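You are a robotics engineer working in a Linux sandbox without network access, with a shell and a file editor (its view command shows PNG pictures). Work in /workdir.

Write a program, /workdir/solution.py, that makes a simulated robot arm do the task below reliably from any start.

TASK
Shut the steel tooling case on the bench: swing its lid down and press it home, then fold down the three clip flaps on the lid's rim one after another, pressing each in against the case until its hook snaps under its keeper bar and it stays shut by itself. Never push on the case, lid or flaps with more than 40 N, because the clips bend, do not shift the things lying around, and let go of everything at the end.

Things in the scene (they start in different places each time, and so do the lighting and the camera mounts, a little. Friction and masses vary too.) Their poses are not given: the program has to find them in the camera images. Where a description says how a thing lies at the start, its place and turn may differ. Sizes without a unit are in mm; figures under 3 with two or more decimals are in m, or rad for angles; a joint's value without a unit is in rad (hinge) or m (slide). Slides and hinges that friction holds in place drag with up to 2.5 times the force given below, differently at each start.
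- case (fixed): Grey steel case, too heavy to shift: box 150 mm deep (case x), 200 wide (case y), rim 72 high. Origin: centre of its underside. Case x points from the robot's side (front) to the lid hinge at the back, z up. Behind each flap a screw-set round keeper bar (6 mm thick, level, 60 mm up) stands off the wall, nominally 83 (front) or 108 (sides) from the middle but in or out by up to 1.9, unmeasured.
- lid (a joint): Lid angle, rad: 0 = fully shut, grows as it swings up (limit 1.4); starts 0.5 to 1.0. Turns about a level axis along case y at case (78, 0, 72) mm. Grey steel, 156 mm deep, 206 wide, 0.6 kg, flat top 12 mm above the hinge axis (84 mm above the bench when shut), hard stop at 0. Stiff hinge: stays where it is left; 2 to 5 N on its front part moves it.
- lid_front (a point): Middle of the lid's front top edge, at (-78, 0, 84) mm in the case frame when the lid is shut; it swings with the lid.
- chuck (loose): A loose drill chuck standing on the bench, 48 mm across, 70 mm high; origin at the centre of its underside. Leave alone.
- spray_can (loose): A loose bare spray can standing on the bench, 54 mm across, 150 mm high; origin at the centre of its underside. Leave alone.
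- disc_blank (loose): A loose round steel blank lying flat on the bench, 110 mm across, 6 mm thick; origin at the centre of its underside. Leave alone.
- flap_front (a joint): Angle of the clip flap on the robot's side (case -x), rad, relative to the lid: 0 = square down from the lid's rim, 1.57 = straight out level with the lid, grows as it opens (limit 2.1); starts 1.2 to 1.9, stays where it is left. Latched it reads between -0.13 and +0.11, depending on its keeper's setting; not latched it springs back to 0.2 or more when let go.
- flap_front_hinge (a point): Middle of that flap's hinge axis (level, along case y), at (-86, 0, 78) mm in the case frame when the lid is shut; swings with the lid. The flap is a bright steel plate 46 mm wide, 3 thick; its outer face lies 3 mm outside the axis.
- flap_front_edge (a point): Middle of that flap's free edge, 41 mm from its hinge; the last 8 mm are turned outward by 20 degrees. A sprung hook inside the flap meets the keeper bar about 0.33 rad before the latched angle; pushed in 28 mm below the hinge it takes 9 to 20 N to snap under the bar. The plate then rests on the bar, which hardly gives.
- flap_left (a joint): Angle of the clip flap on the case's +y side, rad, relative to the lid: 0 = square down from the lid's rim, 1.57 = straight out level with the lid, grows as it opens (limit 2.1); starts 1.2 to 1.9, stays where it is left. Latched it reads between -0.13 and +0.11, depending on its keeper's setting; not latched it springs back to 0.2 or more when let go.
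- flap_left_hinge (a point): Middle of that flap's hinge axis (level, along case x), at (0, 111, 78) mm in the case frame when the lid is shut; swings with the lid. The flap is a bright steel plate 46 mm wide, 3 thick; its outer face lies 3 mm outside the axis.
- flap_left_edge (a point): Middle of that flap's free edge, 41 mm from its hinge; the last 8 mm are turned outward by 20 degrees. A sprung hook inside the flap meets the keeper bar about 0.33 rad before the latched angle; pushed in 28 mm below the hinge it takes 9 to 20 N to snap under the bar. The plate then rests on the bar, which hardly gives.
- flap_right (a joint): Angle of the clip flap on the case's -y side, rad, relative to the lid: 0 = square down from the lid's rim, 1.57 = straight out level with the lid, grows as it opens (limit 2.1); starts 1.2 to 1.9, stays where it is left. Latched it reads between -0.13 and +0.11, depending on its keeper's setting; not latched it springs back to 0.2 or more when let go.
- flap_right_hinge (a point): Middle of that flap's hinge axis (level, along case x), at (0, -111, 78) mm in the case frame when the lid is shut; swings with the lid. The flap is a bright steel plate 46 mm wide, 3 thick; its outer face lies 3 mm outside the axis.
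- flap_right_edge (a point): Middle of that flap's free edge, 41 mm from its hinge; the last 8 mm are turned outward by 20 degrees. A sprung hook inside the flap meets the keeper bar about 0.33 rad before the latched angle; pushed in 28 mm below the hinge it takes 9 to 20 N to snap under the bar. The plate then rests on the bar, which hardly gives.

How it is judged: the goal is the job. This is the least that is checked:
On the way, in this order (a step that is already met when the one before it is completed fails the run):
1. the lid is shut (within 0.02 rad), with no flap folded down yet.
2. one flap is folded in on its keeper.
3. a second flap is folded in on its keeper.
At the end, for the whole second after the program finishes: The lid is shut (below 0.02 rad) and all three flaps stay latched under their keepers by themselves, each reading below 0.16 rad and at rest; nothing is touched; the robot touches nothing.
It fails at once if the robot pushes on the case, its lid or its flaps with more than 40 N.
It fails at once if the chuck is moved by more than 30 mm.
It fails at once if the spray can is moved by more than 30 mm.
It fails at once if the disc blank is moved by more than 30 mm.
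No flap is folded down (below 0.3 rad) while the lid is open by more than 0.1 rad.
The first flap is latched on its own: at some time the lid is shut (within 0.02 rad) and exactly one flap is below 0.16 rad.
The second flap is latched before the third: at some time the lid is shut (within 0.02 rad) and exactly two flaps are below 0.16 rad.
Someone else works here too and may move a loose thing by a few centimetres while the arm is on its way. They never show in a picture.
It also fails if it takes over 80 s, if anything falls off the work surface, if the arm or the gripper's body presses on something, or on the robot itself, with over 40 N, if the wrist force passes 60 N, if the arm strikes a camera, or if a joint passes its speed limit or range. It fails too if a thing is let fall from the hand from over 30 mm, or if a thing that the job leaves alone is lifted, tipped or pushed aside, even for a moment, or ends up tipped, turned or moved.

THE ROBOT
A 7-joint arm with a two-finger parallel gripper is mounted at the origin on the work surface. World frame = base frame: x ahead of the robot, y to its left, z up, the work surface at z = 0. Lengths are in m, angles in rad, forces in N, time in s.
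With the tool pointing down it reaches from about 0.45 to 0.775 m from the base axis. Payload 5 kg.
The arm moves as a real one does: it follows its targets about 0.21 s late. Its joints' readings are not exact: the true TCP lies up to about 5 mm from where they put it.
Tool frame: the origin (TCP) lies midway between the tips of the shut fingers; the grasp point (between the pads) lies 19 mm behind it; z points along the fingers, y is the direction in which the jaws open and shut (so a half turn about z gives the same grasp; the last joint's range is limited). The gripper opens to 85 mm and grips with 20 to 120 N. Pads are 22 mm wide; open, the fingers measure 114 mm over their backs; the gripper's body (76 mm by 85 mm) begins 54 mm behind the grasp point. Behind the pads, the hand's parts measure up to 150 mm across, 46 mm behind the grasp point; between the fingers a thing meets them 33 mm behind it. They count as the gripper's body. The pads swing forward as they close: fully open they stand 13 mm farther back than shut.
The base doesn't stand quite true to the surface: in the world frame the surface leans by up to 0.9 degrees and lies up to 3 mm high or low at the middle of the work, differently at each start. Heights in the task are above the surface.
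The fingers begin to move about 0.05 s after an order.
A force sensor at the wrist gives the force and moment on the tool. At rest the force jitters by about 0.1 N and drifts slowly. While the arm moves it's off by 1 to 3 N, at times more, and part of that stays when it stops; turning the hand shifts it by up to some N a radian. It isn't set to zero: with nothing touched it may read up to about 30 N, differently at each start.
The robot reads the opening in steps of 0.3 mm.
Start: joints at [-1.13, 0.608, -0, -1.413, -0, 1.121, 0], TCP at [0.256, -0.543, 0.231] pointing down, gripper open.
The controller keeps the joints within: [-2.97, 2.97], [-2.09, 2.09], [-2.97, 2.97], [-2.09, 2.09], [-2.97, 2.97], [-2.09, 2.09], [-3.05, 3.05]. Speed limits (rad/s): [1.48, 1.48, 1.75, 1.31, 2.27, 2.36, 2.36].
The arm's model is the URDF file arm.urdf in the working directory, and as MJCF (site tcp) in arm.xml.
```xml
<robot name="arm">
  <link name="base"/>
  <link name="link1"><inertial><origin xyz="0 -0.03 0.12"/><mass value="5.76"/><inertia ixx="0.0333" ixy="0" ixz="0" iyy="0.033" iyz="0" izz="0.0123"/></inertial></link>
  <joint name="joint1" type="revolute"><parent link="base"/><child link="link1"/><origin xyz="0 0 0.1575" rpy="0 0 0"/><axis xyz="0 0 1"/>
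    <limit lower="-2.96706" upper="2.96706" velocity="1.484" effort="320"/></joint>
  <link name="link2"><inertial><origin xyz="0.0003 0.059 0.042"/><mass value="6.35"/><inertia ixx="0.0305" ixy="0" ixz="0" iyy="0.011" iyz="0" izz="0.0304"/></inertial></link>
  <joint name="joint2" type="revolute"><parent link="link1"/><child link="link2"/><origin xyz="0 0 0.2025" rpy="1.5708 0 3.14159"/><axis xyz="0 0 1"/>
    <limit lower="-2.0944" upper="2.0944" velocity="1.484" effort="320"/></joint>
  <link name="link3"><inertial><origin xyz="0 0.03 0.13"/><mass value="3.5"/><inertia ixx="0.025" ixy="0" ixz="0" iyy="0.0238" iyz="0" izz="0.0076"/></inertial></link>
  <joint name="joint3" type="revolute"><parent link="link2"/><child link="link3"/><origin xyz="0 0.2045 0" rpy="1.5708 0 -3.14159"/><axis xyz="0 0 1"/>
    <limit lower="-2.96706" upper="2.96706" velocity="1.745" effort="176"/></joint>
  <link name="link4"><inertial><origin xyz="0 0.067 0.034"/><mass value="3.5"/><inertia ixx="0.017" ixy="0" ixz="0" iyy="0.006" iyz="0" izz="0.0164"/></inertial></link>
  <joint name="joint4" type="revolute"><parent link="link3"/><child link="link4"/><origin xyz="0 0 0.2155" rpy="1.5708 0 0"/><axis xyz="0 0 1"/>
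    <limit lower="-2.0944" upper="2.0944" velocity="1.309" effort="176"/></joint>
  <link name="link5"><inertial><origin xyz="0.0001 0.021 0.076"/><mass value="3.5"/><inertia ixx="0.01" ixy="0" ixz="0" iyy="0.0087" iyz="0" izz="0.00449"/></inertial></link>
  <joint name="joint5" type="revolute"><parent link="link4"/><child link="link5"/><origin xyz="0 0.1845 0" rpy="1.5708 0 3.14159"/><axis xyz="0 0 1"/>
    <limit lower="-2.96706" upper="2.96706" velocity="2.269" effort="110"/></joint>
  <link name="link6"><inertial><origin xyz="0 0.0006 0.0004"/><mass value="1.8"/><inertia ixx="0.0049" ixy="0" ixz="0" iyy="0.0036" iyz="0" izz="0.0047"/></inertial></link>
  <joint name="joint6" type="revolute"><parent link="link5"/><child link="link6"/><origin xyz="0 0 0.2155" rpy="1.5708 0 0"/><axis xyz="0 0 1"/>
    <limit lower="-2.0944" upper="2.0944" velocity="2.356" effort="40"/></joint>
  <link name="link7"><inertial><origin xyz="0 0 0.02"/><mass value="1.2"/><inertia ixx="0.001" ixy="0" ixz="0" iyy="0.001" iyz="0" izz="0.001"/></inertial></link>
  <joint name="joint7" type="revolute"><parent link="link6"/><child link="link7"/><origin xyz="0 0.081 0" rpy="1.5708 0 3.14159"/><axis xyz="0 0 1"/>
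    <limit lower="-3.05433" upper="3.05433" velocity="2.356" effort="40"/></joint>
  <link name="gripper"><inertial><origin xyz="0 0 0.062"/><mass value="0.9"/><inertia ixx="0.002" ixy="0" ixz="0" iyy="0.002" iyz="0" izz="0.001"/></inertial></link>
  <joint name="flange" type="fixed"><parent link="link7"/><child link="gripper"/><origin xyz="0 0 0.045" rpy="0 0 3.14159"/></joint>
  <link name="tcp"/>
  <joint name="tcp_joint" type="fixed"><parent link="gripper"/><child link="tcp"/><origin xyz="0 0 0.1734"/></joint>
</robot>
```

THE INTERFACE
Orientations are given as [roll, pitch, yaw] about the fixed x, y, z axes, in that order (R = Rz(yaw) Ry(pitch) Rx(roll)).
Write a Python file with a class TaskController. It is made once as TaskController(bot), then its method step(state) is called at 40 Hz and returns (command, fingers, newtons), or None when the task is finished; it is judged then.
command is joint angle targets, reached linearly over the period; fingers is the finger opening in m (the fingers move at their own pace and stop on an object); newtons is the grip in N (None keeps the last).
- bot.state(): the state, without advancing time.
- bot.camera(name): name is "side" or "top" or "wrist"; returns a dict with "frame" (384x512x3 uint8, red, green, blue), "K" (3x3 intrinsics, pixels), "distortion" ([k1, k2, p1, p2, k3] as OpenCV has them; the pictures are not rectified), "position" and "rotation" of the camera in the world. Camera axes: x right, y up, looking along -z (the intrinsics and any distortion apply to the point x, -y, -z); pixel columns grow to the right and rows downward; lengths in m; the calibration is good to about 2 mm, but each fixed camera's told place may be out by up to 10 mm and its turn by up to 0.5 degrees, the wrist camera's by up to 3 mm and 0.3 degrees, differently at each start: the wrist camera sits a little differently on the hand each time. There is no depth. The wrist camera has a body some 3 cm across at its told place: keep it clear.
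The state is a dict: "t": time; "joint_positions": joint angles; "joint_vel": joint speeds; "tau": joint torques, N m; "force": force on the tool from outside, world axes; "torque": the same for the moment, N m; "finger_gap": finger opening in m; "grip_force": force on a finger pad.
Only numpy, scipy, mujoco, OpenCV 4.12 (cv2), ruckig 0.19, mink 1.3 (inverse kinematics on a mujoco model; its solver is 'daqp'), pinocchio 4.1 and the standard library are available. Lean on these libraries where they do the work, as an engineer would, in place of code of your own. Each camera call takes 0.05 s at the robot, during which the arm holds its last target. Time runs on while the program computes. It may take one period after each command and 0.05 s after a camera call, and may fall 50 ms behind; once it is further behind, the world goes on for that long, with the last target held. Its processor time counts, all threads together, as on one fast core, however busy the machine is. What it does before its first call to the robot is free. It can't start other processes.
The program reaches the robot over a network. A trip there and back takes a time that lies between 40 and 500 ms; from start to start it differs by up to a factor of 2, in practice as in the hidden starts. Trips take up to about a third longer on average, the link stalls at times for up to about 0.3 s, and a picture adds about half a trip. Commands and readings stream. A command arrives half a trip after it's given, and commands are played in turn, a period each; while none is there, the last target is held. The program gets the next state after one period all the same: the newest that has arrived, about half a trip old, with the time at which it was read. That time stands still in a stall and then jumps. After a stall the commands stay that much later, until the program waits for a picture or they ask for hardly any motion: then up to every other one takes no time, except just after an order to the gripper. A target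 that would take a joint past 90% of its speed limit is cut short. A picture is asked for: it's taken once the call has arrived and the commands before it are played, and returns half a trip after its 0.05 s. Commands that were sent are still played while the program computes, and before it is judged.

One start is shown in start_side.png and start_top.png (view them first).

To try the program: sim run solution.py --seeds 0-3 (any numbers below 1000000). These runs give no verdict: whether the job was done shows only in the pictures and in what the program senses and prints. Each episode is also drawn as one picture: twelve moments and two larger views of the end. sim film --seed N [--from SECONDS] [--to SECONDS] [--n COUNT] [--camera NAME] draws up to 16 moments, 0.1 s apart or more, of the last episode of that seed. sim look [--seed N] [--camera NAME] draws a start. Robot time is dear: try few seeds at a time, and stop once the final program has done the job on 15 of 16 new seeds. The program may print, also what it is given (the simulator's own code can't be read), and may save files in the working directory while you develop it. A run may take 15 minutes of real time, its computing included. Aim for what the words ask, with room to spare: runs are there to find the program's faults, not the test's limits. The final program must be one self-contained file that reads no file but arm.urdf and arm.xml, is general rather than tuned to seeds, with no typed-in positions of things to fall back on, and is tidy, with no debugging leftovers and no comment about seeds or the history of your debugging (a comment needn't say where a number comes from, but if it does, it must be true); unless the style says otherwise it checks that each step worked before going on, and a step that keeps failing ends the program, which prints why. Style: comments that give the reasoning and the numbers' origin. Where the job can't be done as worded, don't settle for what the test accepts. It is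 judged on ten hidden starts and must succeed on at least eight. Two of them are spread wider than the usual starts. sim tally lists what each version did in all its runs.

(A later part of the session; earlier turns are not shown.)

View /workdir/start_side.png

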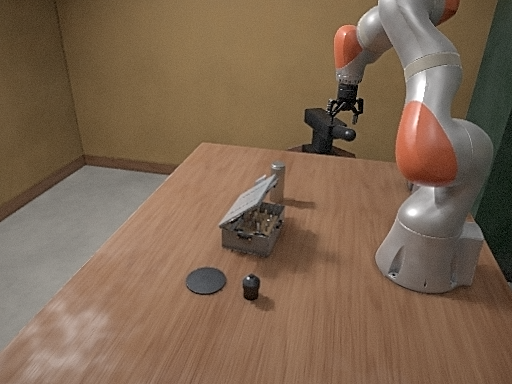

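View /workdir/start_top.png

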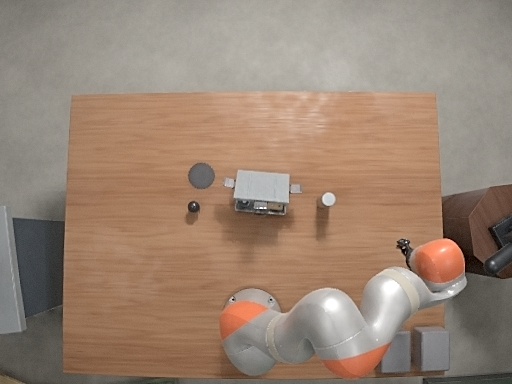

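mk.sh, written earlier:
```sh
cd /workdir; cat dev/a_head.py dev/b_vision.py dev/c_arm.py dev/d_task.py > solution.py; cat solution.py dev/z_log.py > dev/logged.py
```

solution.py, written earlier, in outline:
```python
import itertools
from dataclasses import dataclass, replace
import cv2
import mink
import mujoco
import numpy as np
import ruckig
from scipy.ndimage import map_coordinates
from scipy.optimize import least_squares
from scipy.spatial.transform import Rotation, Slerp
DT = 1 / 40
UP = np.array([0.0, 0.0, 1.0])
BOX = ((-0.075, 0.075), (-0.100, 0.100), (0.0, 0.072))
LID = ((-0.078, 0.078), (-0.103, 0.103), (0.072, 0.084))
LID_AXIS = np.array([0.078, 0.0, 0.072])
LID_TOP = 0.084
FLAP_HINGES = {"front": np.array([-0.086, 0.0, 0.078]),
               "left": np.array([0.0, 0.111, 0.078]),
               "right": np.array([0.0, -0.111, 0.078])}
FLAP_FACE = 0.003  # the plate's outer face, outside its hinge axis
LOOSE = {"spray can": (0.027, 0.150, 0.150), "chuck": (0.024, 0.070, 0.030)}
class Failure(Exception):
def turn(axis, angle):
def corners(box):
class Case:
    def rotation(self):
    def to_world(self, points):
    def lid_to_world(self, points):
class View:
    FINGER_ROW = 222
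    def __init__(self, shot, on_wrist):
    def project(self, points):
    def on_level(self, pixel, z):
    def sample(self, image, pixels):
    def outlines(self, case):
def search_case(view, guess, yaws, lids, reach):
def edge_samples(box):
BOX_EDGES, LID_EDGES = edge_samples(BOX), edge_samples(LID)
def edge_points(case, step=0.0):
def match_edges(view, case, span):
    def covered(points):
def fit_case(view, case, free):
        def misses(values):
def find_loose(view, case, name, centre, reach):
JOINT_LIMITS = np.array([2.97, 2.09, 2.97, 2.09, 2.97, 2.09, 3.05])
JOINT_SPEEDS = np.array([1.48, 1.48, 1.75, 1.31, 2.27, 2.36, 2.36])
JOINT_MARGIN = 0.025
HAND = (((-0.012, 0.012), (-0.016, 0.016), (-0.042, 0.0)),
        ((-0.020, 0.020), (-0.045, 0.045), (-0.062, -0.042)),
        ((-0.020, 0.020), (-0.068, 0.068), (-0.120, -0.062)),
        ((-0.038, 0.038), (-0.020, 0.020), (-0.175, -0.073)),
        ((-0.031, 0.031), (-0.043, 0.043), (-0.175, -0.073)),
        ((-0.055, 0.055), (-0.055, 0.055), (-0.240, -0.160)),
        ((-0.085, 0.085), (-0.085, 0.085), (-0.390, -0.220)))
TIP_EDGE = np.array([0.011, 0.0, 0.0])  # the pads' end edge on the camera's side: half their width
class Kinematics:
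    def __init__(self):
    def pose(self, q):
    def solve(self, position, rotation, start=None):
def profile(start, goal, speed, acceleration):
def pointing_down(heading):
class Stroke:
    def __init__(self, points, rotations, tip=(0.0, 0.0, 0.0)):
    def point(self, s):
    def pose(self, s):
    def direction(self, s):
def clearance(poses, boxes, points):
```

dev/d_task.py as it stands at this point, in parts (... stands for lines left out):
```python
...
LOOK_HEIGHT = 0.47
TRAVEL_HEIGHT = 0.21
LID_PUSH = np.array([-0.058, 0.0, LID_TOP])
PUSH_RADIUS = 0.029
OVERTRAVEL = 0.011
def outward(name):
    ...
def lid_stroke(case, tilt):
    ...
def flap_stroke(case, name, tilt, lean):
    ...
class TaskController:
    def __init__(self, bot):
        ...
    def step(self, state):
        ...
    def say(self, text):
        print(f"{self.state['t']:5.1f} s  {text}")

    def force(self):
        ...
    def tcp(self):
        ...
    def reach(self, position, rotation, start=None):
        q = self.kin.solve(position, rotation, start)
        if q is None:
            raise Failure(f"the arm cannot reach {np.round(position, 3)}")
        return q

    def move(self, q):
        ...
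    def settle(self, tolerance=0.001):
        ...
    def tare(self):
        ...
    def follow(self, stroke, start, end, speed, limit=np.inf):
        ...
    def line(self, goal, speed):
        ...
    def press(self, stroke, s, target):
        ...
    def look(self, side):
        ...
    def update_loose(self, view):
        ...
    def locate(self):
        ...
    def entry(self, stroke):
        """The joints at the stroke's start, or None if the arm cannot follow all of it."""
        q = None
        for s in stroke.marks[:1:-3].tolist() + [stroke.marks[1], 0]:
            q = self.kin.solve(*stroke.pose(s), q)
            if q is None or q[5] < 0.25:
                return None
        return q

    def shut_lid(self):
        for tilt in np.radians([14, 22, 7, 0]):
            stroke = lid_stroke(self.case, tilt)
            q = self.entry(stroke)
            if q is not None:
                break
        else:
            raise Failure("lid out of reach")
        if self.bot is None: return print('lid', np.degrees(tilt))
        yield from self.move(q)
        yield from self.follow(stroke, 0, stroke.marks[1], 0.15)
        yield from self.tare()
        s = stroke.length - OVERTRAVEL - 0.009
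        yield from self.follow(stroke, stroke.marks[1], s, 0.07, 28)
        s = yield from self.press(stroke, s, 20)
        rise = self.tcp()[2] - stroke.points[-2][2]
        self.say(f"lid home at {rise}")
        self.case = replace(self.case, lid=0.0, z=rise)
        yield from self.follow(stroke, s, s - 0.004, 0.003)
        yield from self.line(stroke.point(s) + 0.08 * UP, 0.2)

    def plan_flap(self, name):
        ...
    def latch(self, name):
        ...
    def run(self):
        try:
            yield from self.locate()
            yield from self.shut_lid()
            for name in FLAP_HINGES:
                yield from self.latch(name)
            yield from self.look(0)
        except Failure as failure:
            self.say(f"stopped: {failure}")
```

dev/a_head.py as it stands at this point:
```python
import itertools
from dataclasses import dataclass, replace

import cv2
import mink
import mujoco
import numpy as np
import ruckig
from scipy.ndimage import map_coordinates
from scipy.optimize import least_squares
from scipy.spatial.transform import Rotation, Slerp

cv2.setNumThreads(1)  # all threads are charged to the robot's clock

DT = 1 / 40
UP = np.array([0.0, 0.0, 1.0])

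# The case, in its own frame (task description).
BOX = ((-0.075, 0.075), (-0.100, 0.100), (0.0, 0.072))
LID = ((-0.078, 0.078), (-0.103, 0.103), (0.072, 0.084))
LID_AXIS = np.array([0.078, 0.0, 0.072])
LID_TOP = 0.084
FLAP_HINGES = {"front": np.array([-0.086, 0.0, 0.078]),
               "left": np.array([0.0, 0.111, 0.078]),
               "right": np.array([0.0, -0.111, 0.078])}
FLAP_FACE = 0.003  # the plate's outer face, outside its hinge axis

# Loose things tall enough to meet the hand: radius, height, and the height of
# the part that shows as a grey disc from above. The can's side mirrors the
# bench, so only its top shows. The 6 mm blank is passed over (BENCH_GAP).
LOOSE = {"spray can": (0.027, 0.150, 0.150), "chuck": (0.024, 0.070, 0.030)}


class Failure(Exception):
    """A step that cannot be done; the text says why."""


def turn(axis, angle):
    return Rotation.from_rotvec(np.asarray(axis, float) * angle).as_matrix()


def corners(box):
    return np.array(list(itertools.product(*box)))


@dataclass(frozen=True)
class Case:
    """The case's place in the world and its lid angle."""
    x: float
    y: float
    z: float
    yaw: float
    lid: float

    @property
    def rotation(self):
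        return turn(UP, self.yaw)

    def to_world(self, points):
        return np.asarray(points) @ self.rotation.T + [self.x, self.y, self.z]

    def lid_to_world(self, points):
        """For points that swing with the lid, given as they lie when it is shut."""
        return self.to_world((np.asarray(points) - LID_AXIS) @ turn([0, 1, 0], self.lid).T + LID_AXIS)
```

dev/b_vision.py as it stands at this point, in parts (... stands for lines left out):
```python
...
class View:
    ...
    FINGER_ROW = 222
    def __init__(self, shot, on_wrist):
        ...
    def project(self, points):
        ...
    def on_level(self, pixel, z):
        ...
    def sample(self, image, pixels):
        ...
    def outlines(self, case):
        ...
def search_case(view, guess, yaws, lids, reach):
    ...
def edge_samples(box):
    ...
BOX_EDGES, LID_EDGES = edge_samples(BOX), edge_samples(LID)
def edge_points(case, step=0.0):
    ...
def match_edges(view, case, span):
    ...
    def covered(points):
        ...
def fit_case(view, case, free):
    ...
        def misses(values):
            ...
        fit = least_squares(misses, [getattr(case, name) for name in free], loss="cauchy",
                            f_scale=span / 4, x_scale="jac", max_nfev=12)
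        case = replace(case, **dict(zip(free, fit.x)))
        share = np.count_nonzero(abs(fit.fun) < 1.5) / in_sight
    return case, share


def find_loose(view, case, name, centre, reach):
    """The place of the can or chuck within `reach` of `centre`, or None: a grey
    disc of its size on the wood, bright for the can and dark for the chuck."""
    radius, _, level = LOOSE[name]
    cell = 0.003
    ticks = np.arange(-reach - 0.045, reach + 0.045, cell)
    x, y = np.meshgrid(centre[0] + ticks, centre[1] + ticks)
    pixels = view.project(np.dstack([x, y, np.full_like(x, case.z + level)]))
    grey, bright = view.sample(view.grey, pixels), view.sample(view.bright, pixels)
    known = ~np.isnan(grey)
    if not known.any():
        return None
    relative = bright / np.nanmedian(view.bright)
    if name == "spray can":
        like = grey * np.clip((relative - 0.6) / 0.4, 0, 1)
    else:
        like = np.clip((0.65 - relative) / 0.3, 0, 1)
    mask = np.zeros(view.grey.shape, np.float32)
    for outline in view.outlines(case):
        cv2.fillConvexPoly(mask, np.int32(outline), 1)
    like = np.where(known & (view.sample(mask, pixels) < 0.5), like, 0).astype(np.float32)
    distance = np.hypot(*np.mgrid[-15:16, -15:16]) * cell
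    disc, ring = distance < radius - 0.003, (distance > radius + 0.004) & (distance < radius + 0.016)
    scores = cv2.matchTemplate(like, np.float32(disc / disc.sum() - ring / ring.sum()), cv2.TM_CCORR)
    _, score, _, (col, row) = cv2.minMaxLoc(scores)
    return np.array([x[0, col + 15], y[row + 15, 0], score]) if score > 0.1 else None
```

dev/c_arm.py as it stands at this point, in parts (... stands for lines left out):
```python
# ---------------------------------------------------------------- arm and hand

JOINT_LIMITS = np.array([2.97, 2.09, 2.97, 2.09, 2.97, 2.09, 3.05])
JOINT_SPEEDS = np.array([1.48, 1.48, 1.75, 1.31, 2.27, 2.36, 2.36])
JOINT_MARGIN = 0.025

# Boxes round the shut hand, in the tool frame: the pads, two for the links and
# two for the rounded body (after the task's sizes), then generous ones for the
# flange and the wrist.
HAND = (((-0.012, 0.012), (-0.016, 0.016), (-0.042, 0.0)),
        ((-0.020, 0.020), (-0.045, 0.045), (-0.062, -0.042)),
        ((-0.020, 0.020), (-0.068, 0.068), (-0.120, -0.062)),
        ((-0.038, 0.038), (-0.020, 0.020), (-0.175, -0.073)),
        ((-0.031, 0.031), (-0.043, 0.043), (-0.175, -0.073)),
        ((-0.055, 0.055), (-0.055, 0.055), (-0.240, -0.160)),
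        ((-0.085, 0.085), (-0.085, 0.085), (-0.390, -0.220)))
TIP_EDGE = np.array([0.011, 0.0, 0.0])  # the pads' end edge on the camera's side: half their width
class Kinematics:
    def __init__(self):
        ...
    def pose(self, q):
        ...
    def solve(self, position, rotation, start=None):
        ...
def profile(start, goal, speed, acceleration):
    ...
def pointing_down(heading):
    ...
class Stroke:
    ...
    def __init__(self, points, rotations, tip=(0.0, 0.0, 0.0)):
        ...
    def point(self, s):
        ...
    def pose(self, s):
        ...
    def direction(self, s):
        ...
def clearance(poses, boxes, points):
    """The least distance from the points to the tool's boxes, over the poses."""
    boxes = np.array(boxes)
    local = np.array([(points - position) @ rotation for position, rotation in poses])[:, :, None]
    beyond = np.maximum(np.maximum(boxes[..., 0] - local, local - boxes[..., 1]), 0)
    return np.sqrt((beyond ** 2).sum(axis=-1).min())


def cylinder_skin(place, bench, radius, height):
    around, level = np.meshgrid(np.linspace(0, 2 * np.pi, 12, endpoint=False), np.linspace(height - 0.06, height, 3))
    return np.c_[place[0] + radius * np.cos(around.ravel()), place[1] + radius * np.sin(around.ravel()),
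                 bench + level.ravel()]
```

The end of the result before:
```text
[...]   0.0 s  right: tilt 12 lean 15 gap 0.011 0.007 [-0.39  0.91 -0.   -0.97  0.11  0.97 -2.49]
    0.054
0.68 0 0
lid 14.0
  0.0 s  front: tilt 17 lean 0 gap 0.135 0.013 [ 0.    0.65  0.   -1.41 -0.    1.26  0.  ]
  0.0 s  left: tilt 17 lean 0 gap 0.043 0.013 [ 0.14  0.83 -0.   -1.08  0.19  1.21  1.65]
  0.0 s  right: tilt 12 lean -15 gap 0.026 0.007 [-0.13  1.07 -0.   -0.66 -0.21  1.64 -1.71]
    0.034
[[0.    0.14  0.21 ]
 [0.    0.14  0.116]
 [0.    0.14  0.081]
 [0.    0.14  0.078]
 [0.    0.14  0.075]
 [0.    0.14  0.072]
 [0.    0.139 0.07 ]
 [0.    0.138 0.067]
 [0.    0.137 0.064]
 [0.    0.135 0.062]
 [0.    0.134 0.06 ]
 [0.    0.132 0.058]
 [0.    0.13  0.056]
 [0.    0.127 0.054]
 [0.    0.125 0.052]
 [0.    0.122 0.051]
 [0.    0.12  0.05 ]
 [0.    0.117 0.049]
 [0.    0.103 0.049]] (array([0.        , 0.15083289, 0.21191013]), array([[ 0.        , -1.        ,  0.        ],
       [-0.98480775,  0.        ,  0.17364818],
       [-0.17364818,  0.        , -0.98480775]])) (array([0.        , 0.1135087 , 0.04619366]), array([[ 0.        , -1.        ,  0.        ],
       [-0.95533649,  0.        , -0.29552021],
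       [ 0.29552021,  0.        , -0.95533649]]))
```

```bash
cd /workdir; python - <<'E'
s=open('dev/d_task.py').read()
s=s.replace("        if self.bot is None: return print('lid', np.degrees(tilt))\n","").replace("for name in FLAP_HINGES:",'for name in ("right", "left", "front"):')
open('dev/d_task.py','w').write(s)
E
sh dev/mk.sh; time sim run dev/logged.py --seeds 7
```

```text
seed 7: ran (80.83 s, 0.1 s of it while the program computed)
  peaks (forces smoothed over 0.04 s; joint_speed as a share of its limit): {'wrist_N': 33.97, 'joint_speed': 0.7}
  printed:
      0.0 s  top 0.677909255027771 Case(x=np.float64(0.48161424399676234), y=np.float64(0.16223865197552023), z=0, yaw=np.float64(-0.3141592653589793), lid=0.75)
      3.0 s  wrist 0.6811888813972473 0.8541666666666666 Case(x=np.float64(0.4774048769853881), y=np.float64(0.1724186578669868), z=0, yaw=np.float64(-0.3141153101920455), lid=np.float64(0.8104178267995015))
      3.0 s  spray can [ 0.33961424 -0.06976135  0.97562754] [ 0.34161424 -0.07976135  0.9769032 ]
      3.0 s  chuck [0.50161424 0.42823865 0.7625671 ] [0.50361424 0.43323865 0.68447769]
    data/run_0.3226.pkl
     11.9 s  lid home at 0.0035676080964243684
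     15.8 s  wrist 0.8172043010752689 Case(x=np.float64(0.47772851655319654), y=np.float64(0.17119716162189128), z=np.float64(0.0035676080964243684), yaw=np.float64(-0.30885924265733494), lid=0.0)
     15.8 s  spray can [ 0.34361424 -0.06876135  0.99141049] [ 0.33961424 -0.06976135  0.97562754]
     15.8 s  chuck [0.50261424 0.42323865 0.82552814] [0.50161424 0.42823865 0.7625671 ]
     15.8 s  right: tilt 17 lean -15 gap 0.052 0.011 [ 0.1   0.49  0.   -1.7  -0.06  1.27 -1.15]
     29.5 s  right pressed to 0.0015499999999982646
     36.1 s  wrist 1.0 Case(x=np.float64(0.4764915828204501), y=np.float64(0.17240833773408068), z=np.float64(0.0035676080964243684), yaw=np.float64(-0.3125614668731127), lid=0.0)
     36.1 s  spray can None [ 0.34361424 -0.06876135  0.99141049]
     36.1 s  chuck [0.50061424 0.44223865 0.61931074] [0.50261424 0.42323865 0.82552814]
     36.1 s  left: tilt 17 lean 0 gap 0.072 0.013 [ 0.48  0.57 -0.   -1.53  0.15  0.92  2.28]
     52.7 s  left pressed to 0.007699999999997587
     59.2 s  wrist 1.0 Case(x=np.float64(0.47739301367569714), y=np.float64(0.17231252871430194), z=np.float64(0.0035676080964243684), yaw=np.float64(-0.3134179094268931), lid=0.0)
     59.2 s  spray can [ 0.34161424 -0.06776135  0.977727  ] [ 0.34361424 -0.06876135  0.99141049]
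     59.2 s  chuck [0.50161424 0.42823865 0.75292194] [0.50061424 0.44223865 0.61931074]
     59.2 s  front: tilt 17 lean 15 gap 0.151 0.011 [ 0.55  0.46  0.   -1.75 -0.03  1.25  0.91]
     73.7 s  front pressed to 0.004049999999997989
seed 7 drawn, picture: /workdir/pics/film_2_7.png
1 run

real	1m11.574s
user	0m0.024s
sys	0m0.010s
```

```bash
cd /workdir; python -c "import matplotlib" ; cat > dev/plot.py <<'E'
import sys,pickle; sys.path.insert(0,'.')
from solution import *
def load(fn):
    log,pics,said,case=pickle.load(open(fn,'rb')); k=Kinematics(); case=Case(*case)
    t=np.array([l[0]['t'] for l in log]); F=np.array([l[0]['force']-l[2] for l in log])@case.rotation
    def tip(q):
        p,R=k.pose(q); return (p+R@TIP_EDGE-case.to_world([0,0,0]))@case.rotation*1000
    return t,F,np.array([tip(l[0]['joint_positions']) for l in log]),np.array([tip(l[1]) for l in log]),said,pics,case
def plot(x,ys,title,w=640,h=330):
    im=np.full((h,w,3),255,np.uint8); lo=min(y.min() for y in ys); hi=max(y.max() for y in ys)
    X=lambda v:40+(v-x.min())/(np.ptp(x))*(w-50); Y=lambda v:h-20-(v-lo)/(hi-lo)*(h-40)
    def ticks(a,b):
        st=[s for s in(.1,.2,.5,1,2,5,10,20,50,100) if (b-a)/s<11][0]; return np.arange(np.ceil(a/st)*st,b,st)
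    for v in ticks(lo,hi): cv2.line(im,(40,int(Y(v))),(w,int(Y(v))),(220,)*3); cv2.putText(im,'%g'%round(v,2),(0,int(Y(v))+4),0,.4,(0,0,0))
    for v in ticks(x.min(),x.max()): cv2.line(im,(int(X(v)),0),(int(X(v)),h-20),(220,)*3); cv2.putText(im,'%g'%round(v,2),(int(X(v))-8,h-5),0,.4,(0,0,0))
    for y,c in zip(ys,[(0,0,255),(0,160,0),(255,0,0),(0,0,0)]): cv2.polylines(im,[np.int32(np.c_[X(x),Y(y)]*16)],False,c,1,cv2.LINE_AA,4)
    cv2.putText(im,title,(50,14),0,.5,(0,0,0)); return im
if __name__=='__main__':
    t,F,P,C,said,pics,case=load(sys.argv[1]); rows=[]
    for name in ('lid','right','left','front'):
        if name=='lid': o=UP; h=np.array([0,0,81]); m=(abs(C[:,0]+50)<20)&(C[:,2]<100)&(abs(C[:,1])<20)
        else: o=outward(name); h=FLAP_HINGES[name]*1000; m=((C-h)@o<22)&((C-h)@o>-12)&(C[:,2]<70)
        i=np.flatnonzero(m)
        if not len(i): continue
        i=np.arange(i[0]-10,min(i[-1]+15,len(t))); d=(P[i]-h)@o-3; c=(C[i]-h)@o-3
        rows.append(np.hstack([plot(t[i],[*F[i].T,np.linalg.norm(F[i],axis=1)],name+' F xyz'),plot(t[i],[d,c],'meas, cmd'),plot(d,[F[i]@o,F[i,2]],'Fn,Fz vs meas')]))
    cv2.imwrite('m.png',np.vstack(rows))
E
python dev/plot.py data/run_0.3226.pkl
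```

View /workdir/m.png

View /workdir/pics/film_2_7.png

```text
Traceback (most recent call last):
  File "<string>", line 1, in <module>
    import matplotlib
ModuleNotFoundError: No module named 'matplotlib'
```

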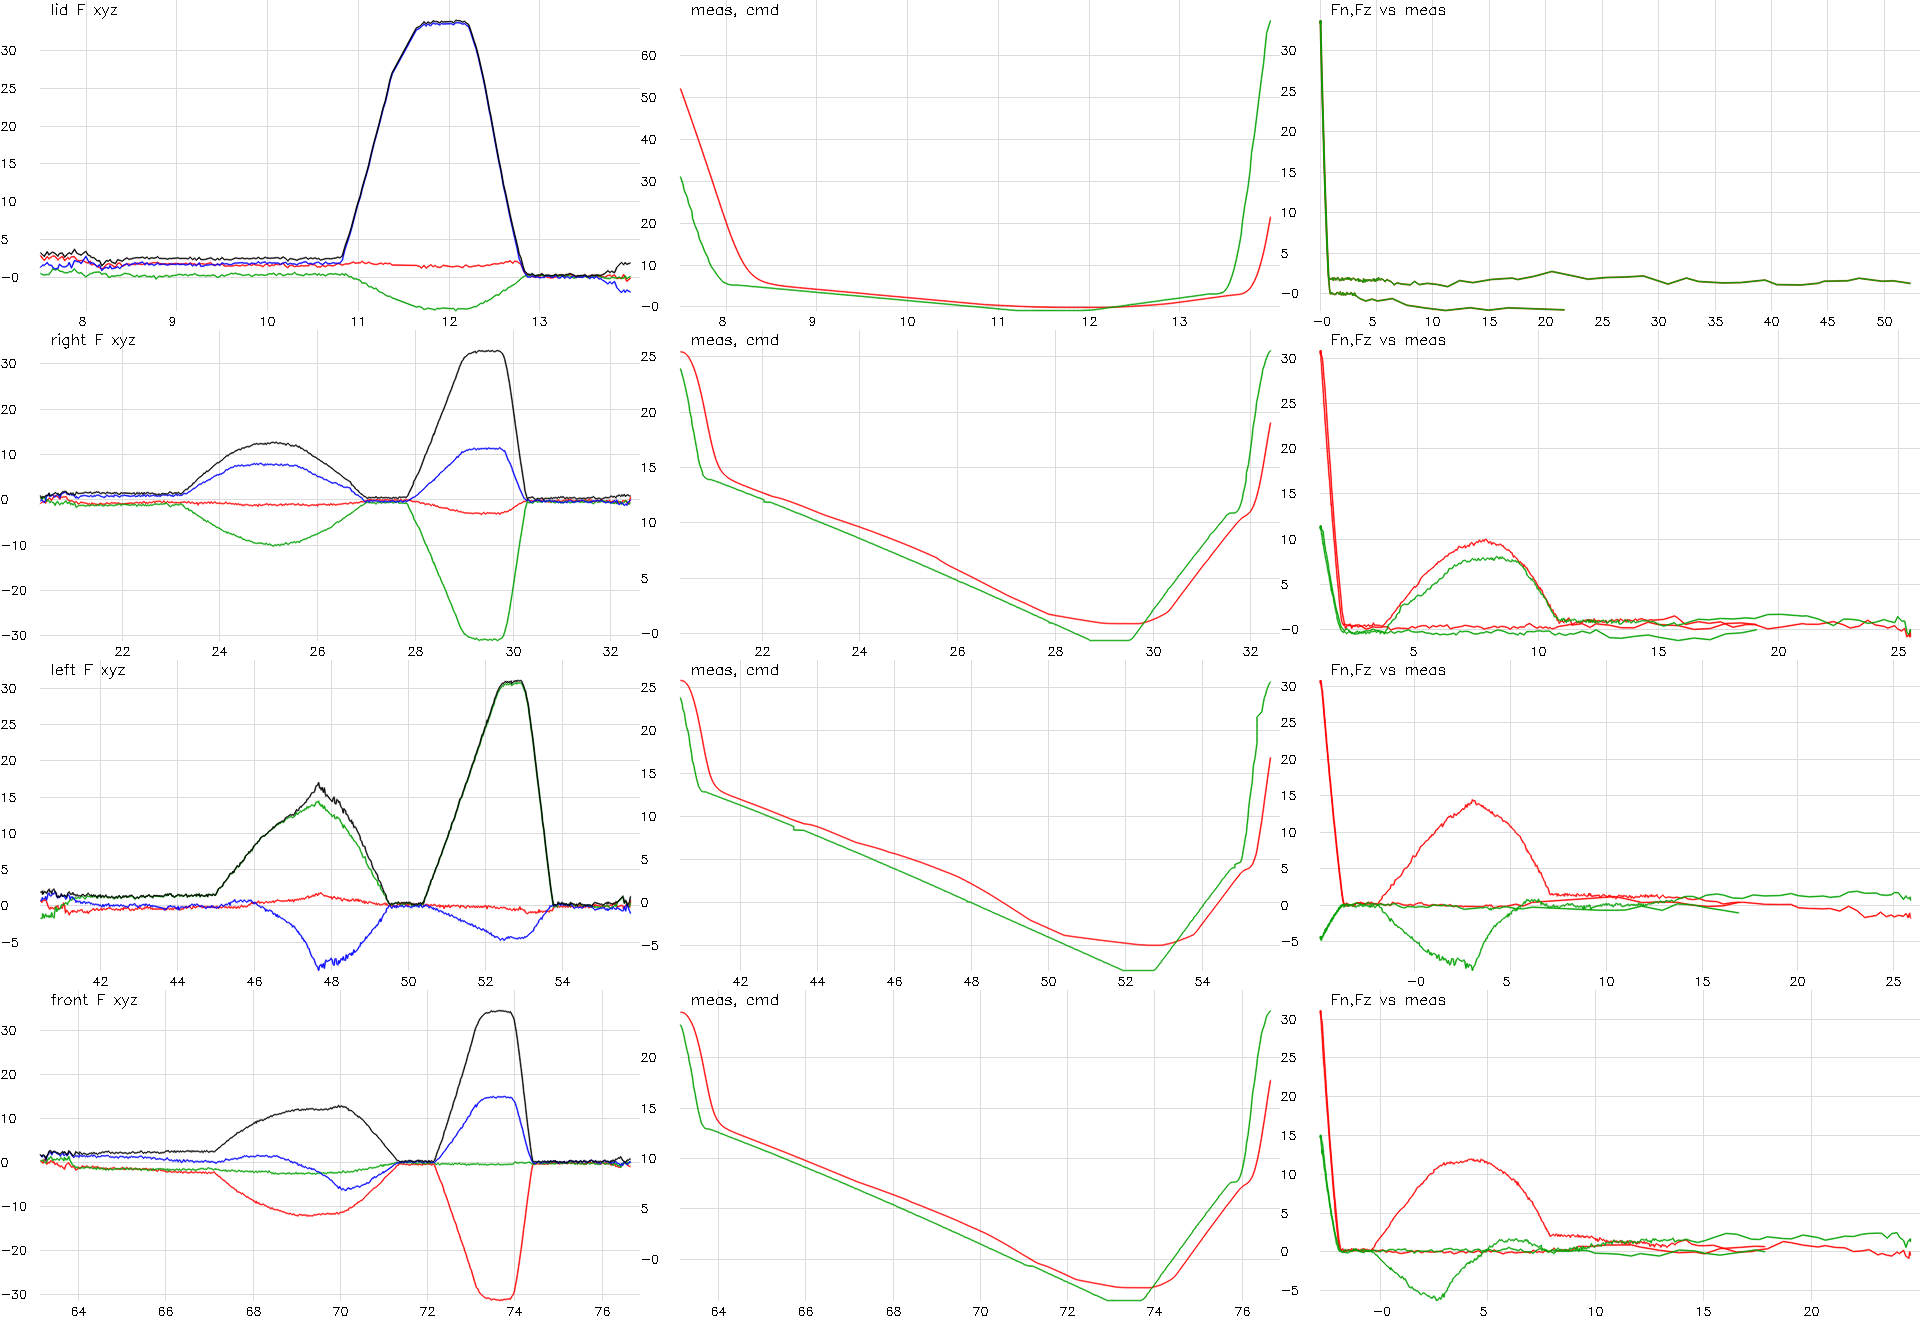

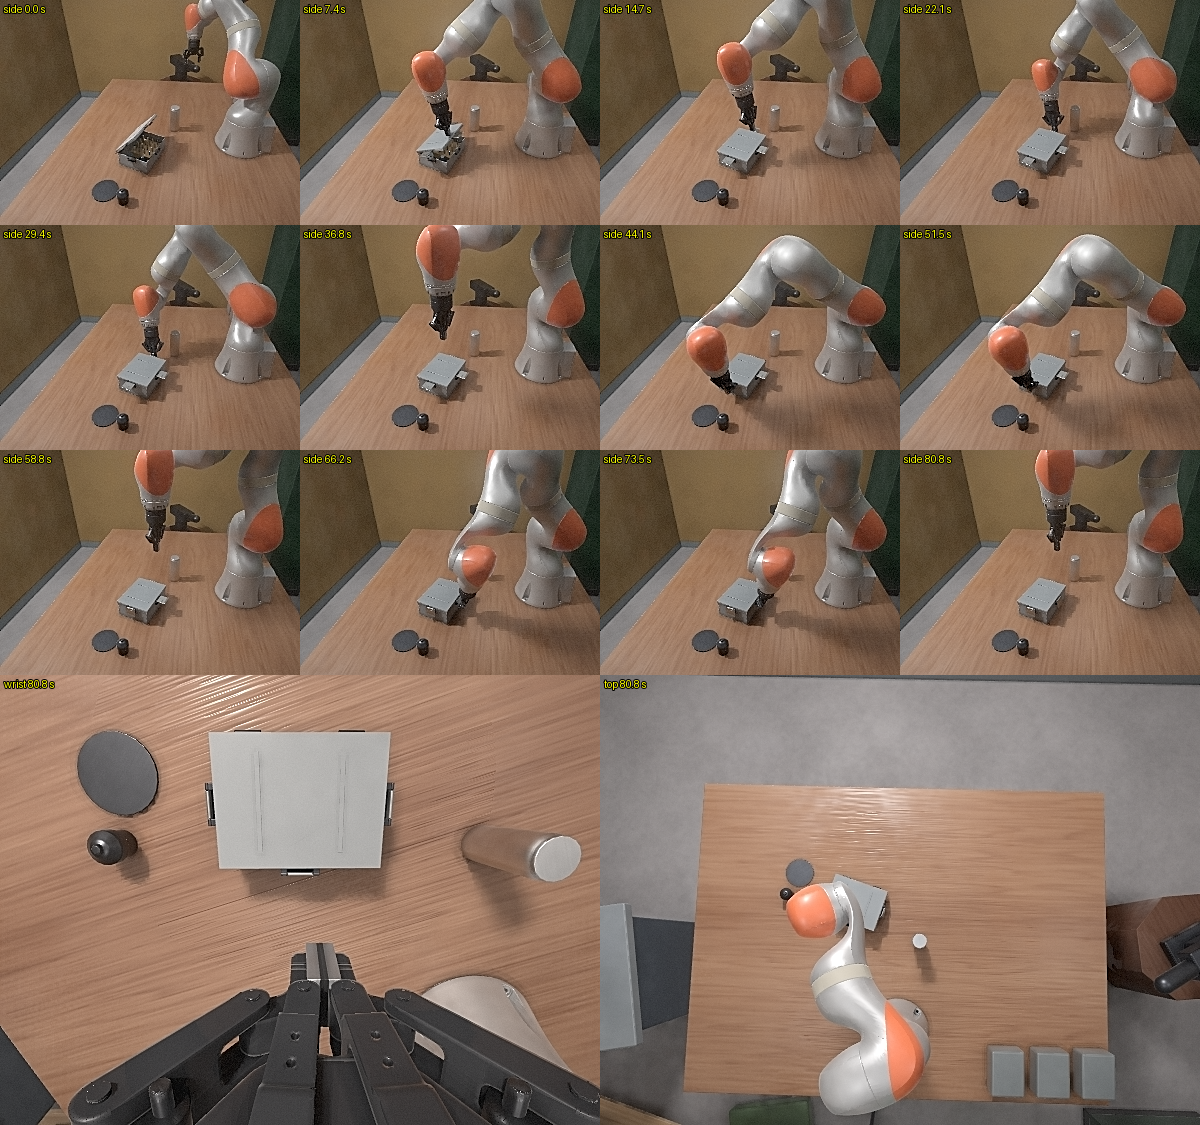

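```bash
cd /workdir; python - <<'E'
s=open('dev/a_head.py').read()
s='''"""Shut the tooling case and latch its three flaps, pushing with the shut fingertips.

1. The top camera finds the case roughly; the wrist camera then fits its outline.
2. The fingertips sweep the lid down and press it on its stop. That touch also
   gives the case's height as the arm measures it.
3. For each flap: look again (the loose things may have been moved), choose how
   to lean the hand, fold the flap along its arc and press it in by feel. It
   counts as latched when the force has risen over the hook, dropped, risen
   steeply on the keeper bar, and is gone again once the fingers back off.

The job is written as generators that yield one joint target per period.
"""
'''+s.replace("import itertools\n","import itertools\nfrom collections import deque\n")
s=s.replace("The 6 mm blank is passed over (BENCH_GAP).","The hand stays well above the 6 mm blank.")
s=s.replace('''@dataclass(frozen=True)''','''def outward(flap):
    """The level direction in which a flap sticks out, in the case frame."""
    level = FLAP_HINGES[flap] * [1, 1, 0]
    return level / np.linalg.norm(level)


@dataclass(frozen=True)''')
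open('dev/a_head.py','w').write(s)

s=open('dev/b_vision.py').read()
a=s.index("def find_loose")
s=s[:a]+'''def find_loose(view, case, name, centre, reach):
    """The place of the can or chuck within `reach` of `centre`, or None. The
    picture is resampled as a map, in which either is a disc of its own size:
    bright grey for the can, dark for the chuck."""
    radius, _, level = LOOSE[name]
    cell, half = 0.003, 15  # the template is 2 * half + 1 cells wide
    ticks = np.arange(-reach - half * cell, reach + half * cell, cell)
    x, y = np.meshgrid(centre[0] + ticks, centre[1] + ticks)
    pixels = view.project(np.dstack([x, y, np.full_like(x, case.z + level)]))
    bright = view.sample(view.bright, pixels) / np.median(view.bright)
    if name == "spray can":
        like = view.sample(view.grey, pixels) * np.clip((bright - 0.6) / 0.4, 0, 1)
    else:
        like = np.clip((0.65 - bright) / 0.3, 0, 1)
    # The case and its flaps (46 mm wide, 41 long) could pass for either thing.
    taken = np.zeros_like(view.grey)
    flaps = [case.lid_to_world(hinge + 0.02 * outward(flap) + corners(((-0.025, 0.025),) * 2 + ((0, 0.01),)))
             for flap, hinge in FLAP_HINGES.items()]
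    for outline in view.outlines(case) + [cv2.convexHull(np.float32(view.project(flap))) for flap in flaps]:
        cv2.fillConvexPoly(taken, np.int32(outline), 1)
    like = np.where(view.sample(taken, pixels) < 0.5, like, 0).astype(np.float32)
    distance = np.hypot(*np.mgrid[-half:half + 1, -half:half + 1]) * cell
    disc, ring = distance < radius - 0.003, (distance > radius + 0.004) & (distance < radius + 0.016)
    scores = cv2.matchTemplate(like, np.float32(disc / disc.sum() - ring / ring.sum()), cv2.TM_CCORR)
    _, score, _, (col, row) = cv2.minMaxLoc(scores)
    return np.array([x[0, col + half], y[row + half, 0]]) if score > 0.45 else None


'''
open('dev/b_vision.py','w').write(s)

s=open('dev/c_arm.py').read()
s=s.replace('''def cylinder_skin(place, bench, radius, height):
''','''def upper_skin(name, place, bench):
    """Points round the top 60 mm of a loose thing, which the hand would meet first."""
    radius, height, _ = LOOSE[name]
''')
s=s.replace("JOINT_MARGIN = 0.025","JOINT_MARGIN = 0.025  # small, because the elbow's limit decides whether a near flap can be reached")
open('dev/c_arm.py','w').write(s)
E
cat > dev/d_task.py <<'E'
# ---------------------------------------------------------------- strokes

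TRAVEL_HEIGHT = 0.21  # of the fingertips between strokes: 60 mm over the can
LID_PUSH = np.array([-0.058, 0.0, LID_TOP])  # far forward, with the whole fingertip on the lid
PUSH_RADIUS = 0.031  # from a flap's hinge: near the end of its flat part, for leverage

# How far a hard stop may lie from where it is expected. Lid: bench height 3 mm,
# its slope 2, the arm 5. Flap: the keeper's 1.9 mm makes 3 at the fingertips,
# the camera and arm add about 5, the turned-out lip 3. Strokes run quickly up
# to this far before the stop, and creep from there to at most this far past it.
STOP_DOUBT = 0.011


def lid_stroke(case, tilt):
    """Down behind the open lid, round its arc, and on into its stop. The hand
    is tilted towards the hinge, which keeps its body off the raised front flap."""
    rotation = turn(case.rotation[:, 1], tilt) @ pointing_down(case.rotation[:, 0])
    # Starting above the widest start angle costs little and makes the measured one uncritical.
    angles = np.linspace(max(case.lid, 1.0) + 0.15, 0, 22)
    # One edge of the fingertips touches, so their middle rides above the lid.
    arc = [replace(case, lid=angle).lid_to_world(LID_PUSH + UP * TIP_EDGE[0] * abs(np.sin(angle - tilt)))
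           for angle in angles]
    points = [arc[0] + 0.07 * UP, *arc, arc[-1] - STOP_DOUBT * UP]
    return Stroke(points, [rotation] * len(points))


def flap_stroke(case, flap, tilt, lean):
    """Down on the flap, round its arc, and on into its keeper.

    The hand's thin side faces the case, with the camera over the lid. It starts
    tipped 10 degrees over the case, which saves room and reach, and ends tipped
    away by `tilt`, so that only the fingertips' edge presses. `lean` tips it
    sideways, along the hinge."""
    hinge, out = FLAP_HINGES[flap], outward(flap)
    radius = PUSH_RADIUS - 0.006 * abs(np.sin(lean))  # leaning lowers one corner of the pads
    angles = np.linspace(np.pi / 2, 0.1, 16)  # at 0.1 rad the arc runs level
    arc = [hinge + turn(np.cross(out, UP), angle) @ (FLAP_FACE * out - radius * UP) for angle in angles]
    rest = hinge + FLAP_FACE * out + (arc[-1][2] - hinge[2]) * UP
    # At 1.9 rad a flap's edge stands 19 mm above its hinge; the slow part starts higher.
    points = [np.r_[arc[0][:2], TRAVEL_HEIGHT], arc[0] + 0.03 * UP, *arc, rest - STOP_DOUBT * out]
    tilts = np.interp([angles[0], angles[0], *angles, 0], [0.35, np.pi / 2], [tilt, np.radians(-10)])
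    rotations = (Rotation.from_matrix(case.rotation @ turn(out, lean))
                 * Rotation.from_rotvec(np.outer(tilts, np.cross(UP, out)))).as_matrix() @ pointing_down(-out)
    return Stroke(case.to_world(points), rotations, TIP_EDGE)


def flap_options(case, flap, loose, camera_on_hand):
    """Strokes for a flap that keep off the loose things, as (cost, gap, tilt,
    lean, stroke), best first. Upright is best; leaning gets the hand past a
    loose thing, or the wrist far enough from the shoulder at a near flap."""
    things = np.vstack([upper_skin(name, place, case.z) for name, place in loose.items()])
    rim = case.to_world(LID_EDGES[0][LID_EDGES[0][:, 2] > LID_TOP - 0.001])
    camera = tuple((c - 0.025, c + 0.025) for c in camera_on_hand)
    options = []
    for tilt, lean in itertools.product((17, 12), (0, -15, 15, -28, 28, -40, 40, -50, 50, -60, 60)):
        stroke = flap_stroke(case, flap, np.radians(tilt), np.radians(lean))
        poses = [stroke.pose(s) for s in [0, *stroke.marks[1:-1:3], stroke.length - STOP_DOUBT + 0.004]]
        gap = clearance(poses, (*HAND, camera), things)
        rim_gap = clearance(poses[-2:], (*HAND[1:5], camera), rim)
        # In degrees of lean: 3 per mm short of 30 mm from the things, 10 per mm short of 5 from the lid.
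        cost = abs(lean) + 3 * (17 - tilt) + 3000 * max(0.03 - gap, 0) + 10000 * max(0.005 - rim_gap, 0)
        if gap > 0.002:
            options.append((cost, gap, tilt, lean, stroke))
    return sorted(options, key=lambda option: option[0])


# ---------------------------------------------------------------- the job

LOOK_HEIGHT = 0.47  # of the wrist camera: the fingertips pass over an upright lid with its flap

# Force per commanded travel against a stop, arm included: measured about 22 N/mm
# on the lid and 8 to 14 N/mm on a keeper, taken with a margin.
LID_STIFFNESS = 30e3
FLAP_STIFFNESS = 18e3
MAX_IN_FLIGHT = 0.0015  # travel ordered but not yet felt, while creeping
SOFTEST_ARM = 8e3  # N/m: how far the joint readings may trail under load (measured 10 to 40 N/mm)


class TaskController:
    def __init__(self, bot):
        self.kin = Kinematics()
        self.bot = bot
        self.state = None
        self.fresh = True  # False while the link stalls
        self.command = None
        self.delay = 16  # periods from an order to its reading; measured on every long move
        self.zero = np.zeros(3)
        self.stroke, self.travelled = None, deque(maxlen=80)  # the latest orders along the stroke
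        self.case = None
        self.loose = {}
        self.camera_on_hand = None
        self.job = self.run()

    def step(self, state):
        self.fresh = self.state is None or state["t"] > self.state["t"]
        self.state = state
        if self.command is None:
            self.command = np.array(state["joint_positions"], float)
        try:
            self.command = next(self.job)
        except StopIteration:
            return None
        return self.command, 0.0, 120.0  # fingers shut hard: one stiff pusher

    def say(self, text):
        print(f"{self.state['t']:5.1f} s  {text}")

    # ------------------------------------------------------------ sensing

    def force(self):
        return np.asarray(self.state["force"]) - self.zero

    def fingertip(self):
        """The stroke's working point, by the joint readings."""
        position, rotation = self.kin.pose(self.state["joint_positions"])
        return position + rotation @ self.stroke.tip

    def tare(self):
        yield from self.settle(0.002)
        readings = []
        for _ in range(4):
            readings.append(self.state["force"])
            yield self.command
        self.zero = np.mean(readings, axis=0)

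    # ------------------------------------------------------------ moving

    def reach(self, position, rotation, start=None):
        q = self.kin.solve(position, rotation, start)
        if q is None:
            raise Failure(f"the arm cannot reach {np.round(position, 3)}")
        return q

    def move(self, q):
        """A joint move; how far the readings trail it gives the delay."""
        path = np.array(profile(self.command, q, 0.7 * JOINT_SPEEDS, 2.0 * JOINT_SPEEDS))
        delays = []
        for i, target in enumerate(path):
            reached = np.linalg.norm(path - self.state["joint_positions"], axis=1).argmin()
            if reached > 8:
                delays.append(i - reached)
            yield target
        if len(delays) > 8:
            self.delay = int(np.clip(np.median(delays), 10, 60))

    def settle(self, tolerance):
        for _ in range(80):
            if abs(self.command - self.state["joint_positions"]).max() < tolerance:
                return
            yield self.command
        raise Failure("the arm does not come to its target")

    def entry(self, stroke):
        """The joints at the stroke's start, or None if the arm cannot follow all
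        of it, or only with the wrist nearly straight (a singularity)."""
        q = None
        for s in [*stroke.marks[:1:-3], stroke.marks[1], 0]:
            q = self.kin.solve(*stroke.pose(s), q)
            if q is None or q[5] < 0.25:
                return None
        return q

    def advance(self, s):
        self.travelled.append(s)
        return self.reach(*self.stroke.pose(s), self.command)

    def follow(self, end, speed, limit=np.inf):
        for (s,) in profile([self.travelled[-1]], [end], [speed], [3 * speed]):
            if np.linalg.norm(self.force()) > limit:
                raise Failure(f"something is in the way ({np.linalg.norm(self.force()):.0f} N)")
            yield self.advance(s)

    def approach(self, stroke, entry, speed):
        """Go to the stroke, zero the force sensor in free air, and run up to where the stop may begin."""
        yield from self.move(entry)
        self.stroke = stroke
        self.travelled.append(0.0)
        yield from self.follow(stroke.marks[1], 0.2)
        yield from self.tare()
        yield from self.follow(stroke.length - 2 * STOP_DOUBT, speed, limit=30)

    def creep(self, ceiling, stiffness):
        """Advance along the stroke for as long as the caller takes targets.

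        A force is felt a third of a second or more after the order that caused
        it. So no more travel is kept in flight than would take the force to
        `ceiling` if the stop began right here."""
        while True:
            if not self.fresh:
                yield self.command
                continue
            s, force = self.travelled[-1], np.linalg.norm(self.force())
            if force > ceiling - 3:
                raise Failure(f"it does not give at {force:.0f} N")
            if s > self.stroke.length:
                raise Failure("the fingers met no stop")
            # Judged by the delay and by the readings, in case the delay has grown.
            trailing = (self.stroke.point(s) - self.fingertip()) @ self.stroke.direction(s)
            in_flight = max(s - self.travelled[-self.delay], trailing - force / SOFTEST_ARM)
            allowed = min((ceiling - force) / stiffness, MAX_IN_FLIGHT)
            yield self.advance(s + np.clip(allowed - in_flight, 0, allowed / self.delay))

    def withdraw(self):
        """Back out the way the hand came in."""
        if self.stroke is not None:
            yield from self.follow(min(self.stroke.marks[2], self.travelled[-1]), 0.06)
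            yield from self.follow(0, 0.25)
            self.stroke = None

    # ------------------------------------------------------------ looking

    def note_loose(self, view):
        """Update the places of the loose things that show in this view."""
        for name in LOOSE:
            centre, reach = (self.loose[name], 0.09) if name in self.loose else ((self.case.x, self.case.y), 0.38)
            place = find_loose(view, self.case, name, centre, reach)
            if place is not None:
                self.loose[name] = place

    def look(self, side):
        """A wrist picture from straight above the case, `side` to the left of its middle."""
        rotation = pointing_down(self.case.rotation[:, 0])
        camera = self.case.to_world([0, side, LOOK_HEIGHT])
        yield from self.move(self.reach(camera - rotation @ self.camera_on_hand, rotation))
        yield from self.settle(0.001)
        return View(self.bot.camera("wrist"), on_wrist=True)

    def refit(self, view, guess, free):
        case, share = fit_case(view, guess, free)
        if share < 0.5:
            raise Failure(f"only {share:.0%} of the case's outline fits the picture")
        self.case = case
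        self.note_loose(view)
        self.say(f"case at ({case.x:.4f}, {case.y:.4f}), turned {np.degrees(case.yaw):.1f} deg, "
                 f"lid {case.lid:.2f} rad; {share:.0%} of its outline fits")

    # ------------------------------------------------------------ steps

    def survey(self, _attempt):
        position, rotation = self.kin.pose(self.command)
        self.camera_on_hand = rotation.T @ (self.bot.camera("wrist")["position"] - position)
        view = View(self.bot.camera("top"), on_wrist=False)
        # Search all the bench in front of the robot; the case's front faces the robot.
        score, self.case = search_case(view, Case(0.6, 0.0, 0.0, 0.0, 0.75),
                                       np.radians(np.arange(-54, 55, 6)), [0.75], reach=0.36)
        if score < 0.3:
            raise Failure("the top camera shows no case")
        self.note_loose(view)
        yield self.command

    def locate(self, attempt):
        view = yield from self.look(-0.06 * attempt)
        # The top camera may be out by 25 mm, more than the edge fit pulls in.
        _, guess = search_case(view, self.case, self.case.yaw + np.radians([-8, -4, 0, 4, 8]),
                               [0.5, 0.65, 0.8, 0.95, 1.1], reach=0.05)
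        self.refit(view, guess, ("x", "y", "yaw", "lid"))

    def shut_lid(self, _attempt):
        for tilt in np.radians([14, 22, 7, 0]):  # the others for a very near or far case
            stroke = lid_stroke(self.case, tilt)
            entry = self.entry(stroke)
            if entry is not None:
                break
        else:
            raise Failure("the lid is out of reach")
        yield from self.approach(stroke, entry, speed=0.08)
        # The hinge drags with 2.5 * 5 N at most, so 17 N means the stop.
        for target in self.creep(27, LID_STIFFNESS):
            if self.force()[2] > 17:
                break
            yield target
        rise = self.fingertip()[2] - stroke.points[-2][2]
        if abs(rise) > STOP_DOUBT:
            raise Failure(f"the lid stopped {rise * 1000:.0f} mm high")
        self.say(f"lid pressed home, {rise * 1000:+.1f} mm from its nominal height")
        self.case = replace(self.case, lid=0.0, z=self.case.z + rise)
        # With the lid down, the way out is straight up.
        position, rotation = self.kin.pose(self.command)
        self.stroke = Stroke([position, np.r_[position[:2], TRAVEL_HEIGHT]], [rotation] * 2)
        self.travelled.append(0.0)
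        yield from self.follow(self.stroke.length, 0.2)
        self.stroke = None

    def plan_flap(self, flap, attempt):
        """The best stroke the arm can follow; on a further attempt, the next best."""
        for name in LOOSE:
            if name not in self.loose:
                raise Failure(f"the {name} was not seen, so the hand cannot keep clear of it")
        plans = []
        for _, gap, tilt, lean, stroke in flap_options(self.case, flap, self.loose, self.camera_on_hand):
            entry = self.entry(stroke)
            if entry is not None:
                plans.append((gap, tilt, lean, stroke, entry))
                if len(plans) > attempt:
                    break
        if not plans:
            raise Failure("no way to it is within reach and clear of the loose things")
        gap, tilt, lean, stroke, entry = plans[-1]
        self.say(f"{flap} flap: hand tilted {tilt} and leaning {lean} deg, {gap * 1000:.0f} mm from the loose things")
        return stroke, entry

    def snap(self, out):
        """Press over the hook and on to the bar. Returns the force at the hook's
        peak and in the slack behind it."""
        while True:
            # The hook takes 20 N at most; the pads' friction may make that 28 N in all.
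            peak = -np.inf
            for target in self.creep(34, FLAP_STIFFNESS):
                push = self.force() @ out
                peak = max(peak, push)
                if peak - push > max(4.0, peak / 2):
                    break
                yield target
            slack, touched = push, self.fingertip()
            for target in self.creep(24, FLAP_STIFFNESS):
                push = self.force() @ out
                slack = min(slack, push)
                if push < slack + 2:
                    touched = self.fingertip()
                elif push > slack + 11:
                    break
                yield target
            # By the joint readings the bar measures about 25 N/mm and the hook
            # under 8. If this rise was soft, the hook is still to come.
            if (touched - self.fingertip()) @ out < 0.001:
                return peak, slack

    def latch(self, flap, attempt):
        view = yield from self.look(0.9 * FLAP_HINGES[flap][1] + 0.03 * attempt)
        self.refit(view, self.case, ("x", "y", "yaw"))
        stroke, entry = self.plan_flap(flap, attempt)
        out = self.case.rotation @ outward(flap)
        yield from self.approach(stroke, entry, speed=0.04)
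        peak, slack = yield from self.snap(out)
        depth = (stroke.point(stroke.length - STOP_DOUBT) - self.fingertip()) @ out
        # 5 mm back is near the hook's peak: a loose flap would follow and push.
        yield from self.follow(self.travelled[-1] - 0.006, 0.03)
        for _ in range(self.delay + 4):
            yield self.command
        if self.force() @ out > slack + 4:
            raise Failure("it springs back")
        self.say(f"{flap} flap latched: hook {peak - slack:.0f} N, bar {depth * 1000:+.1f} mm past its nominal place")
        yield from self.withdraw()

    def run(self):
        steps = [("finding the case", self.survey), ("measuring the case", self.locate),
                 ("shutting the lid", self.shut_lid)]
        # The front flap comes last: the hand may have to lean over a side flap for it.
        steps += [(f"latching the {flap} flap", partial(self.latch, flap)) for flap in ("right", "left", "front")]
        for title, step in steps:
            for attempt in range(3):
                try:
                    yield from step(attempt)
                    break
                except Failure as failure:
                    self.say(f"{title} failed: {failure}")
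                    yield from self.withdraw()
            else:
                self.say(f"giving up: {title} failed three times")
                return
        yield from [self.command] * self.delay  # let the arm come to rest
        self.say("the case is shut and latched")
E
sed -i 's/^from dataclasses import dataclass, replace/&\nfrom functools import partial/' dev/a_head.py
sh dev/mk.sh; time sim run dev/logged.py --seeds 0-1
```

```text
seed 0: ran (54.93 s)
  peaks (forces smoothed over 0.04 s; joint_speed as a share of its limit): {'wrist_N': 22.32, 'joint_speed': 0.7}
  printed:
      2.2 s  case at (0.6039, -0.0907), turned -27.0 deg, lid 0.85 rad; 93% of its outline fits
    data/run_0.3617.pkl
     11.4 s  lid pressed home, +2.9 mm from its nominal height
     13.8 s  case at (0.6056, -0.0921), turned -27.2 deg, lid 0.00 rad; 80% of its outline fits
     13.8 s  right flap: hand tilted 17 and leaning 0 deg, 38 mm from the loose things
     22.5 s  right flap latched: hook 9 N, bar -3.0 mm past its nominal place
     27.1 s  case at (0.6041, -0.0903), turned -27.2 deg, lid 0.00 rad; 99% of its outline fits
     27.1 s  left flap: hand tilted 17 and leaning 0 deg, 62 mm from the loose things
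     37.2 s  left flap latched: hook 11 N, bar +1.0 mm past its nominal place
     41.5 s  case at (0.6048, -0.0907), turned -27.2 deg, lid 0.00 rad; 100% of its outline fits
     41.5 s  front flap: hand tilted 17 and leaning 15 deg, 144 mm from the loose things
     51.1 s  front flap latched: hook 15 N, bar +5.5 mm past its nominal place
     53.6 s  the case is shut and latched
seed 1: ran (73.07 s, 0.06 s of it while the program computed)
  peaks (forces smoothed over 0.04 s; joint_speed as a share of its limit): {'wrist_N': 26.6, 'joint_speed': 0.7}
  printed:
      2.7 s  case at (0.6104, 0.1995), turned 7.7 deg, lid 0.56 rad; 91% of its outline fits
    data/run_0.3601.pkl
     12.9 s  lid pressed home, -0.5 mm from its nominal height
     15.4 s  case at (0.6122, 0.1994), turned 7.7 deg, lid 0.00 rad; 100% of its outline fits
     15.4 s  right flap: hand tilted 17 and leaning 0 deg, 34 mm from the loose things
     24.9 s  right flap latched: hook 11 N, bar -0.9 mm past its nominal place
     29.3 s  case at (0.6102, 0.2001), turned 7.8 deg, lid 0.00 rad; 99% of its outline fits
     29.3 s  left flap: hand tilted 17 and leaning 0 deg, 59 mm from the loose things
     40.7 s  latching the left flap failed: the fingers met no stop
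     45.1 s  case at (0.6102, 0.1992), turned 7.7 deg, lid 0.00 rad; 97% of its outline fits
     45.1 s  left flap: hand tilted 17 and leaning -15 deg, 50 mm from the loose things
     54.7 s  latching the left flap failed: the fingers met no stop
     59.0 s  case at (0.6098, 0.1997), turned 7.7 deg, lid 0.00 rad; 77% of its outline fits
     59.0 s  left flap: hand tilted 17 and leaning 15 deg, 70 mm from the loose things
     69.2 s  latching the left flap failed: the fingers met no stop
     71.7 s  giving up: latching the left flap failed three times
seed 0 drawn, picture: /workdir/pics/film_4_0.png
seed 1 drawn, picture: /workdir/pics/film_4_1.png
2 run

real	0m54.588s
user	0m0.013s
sys	0m0.013s
```

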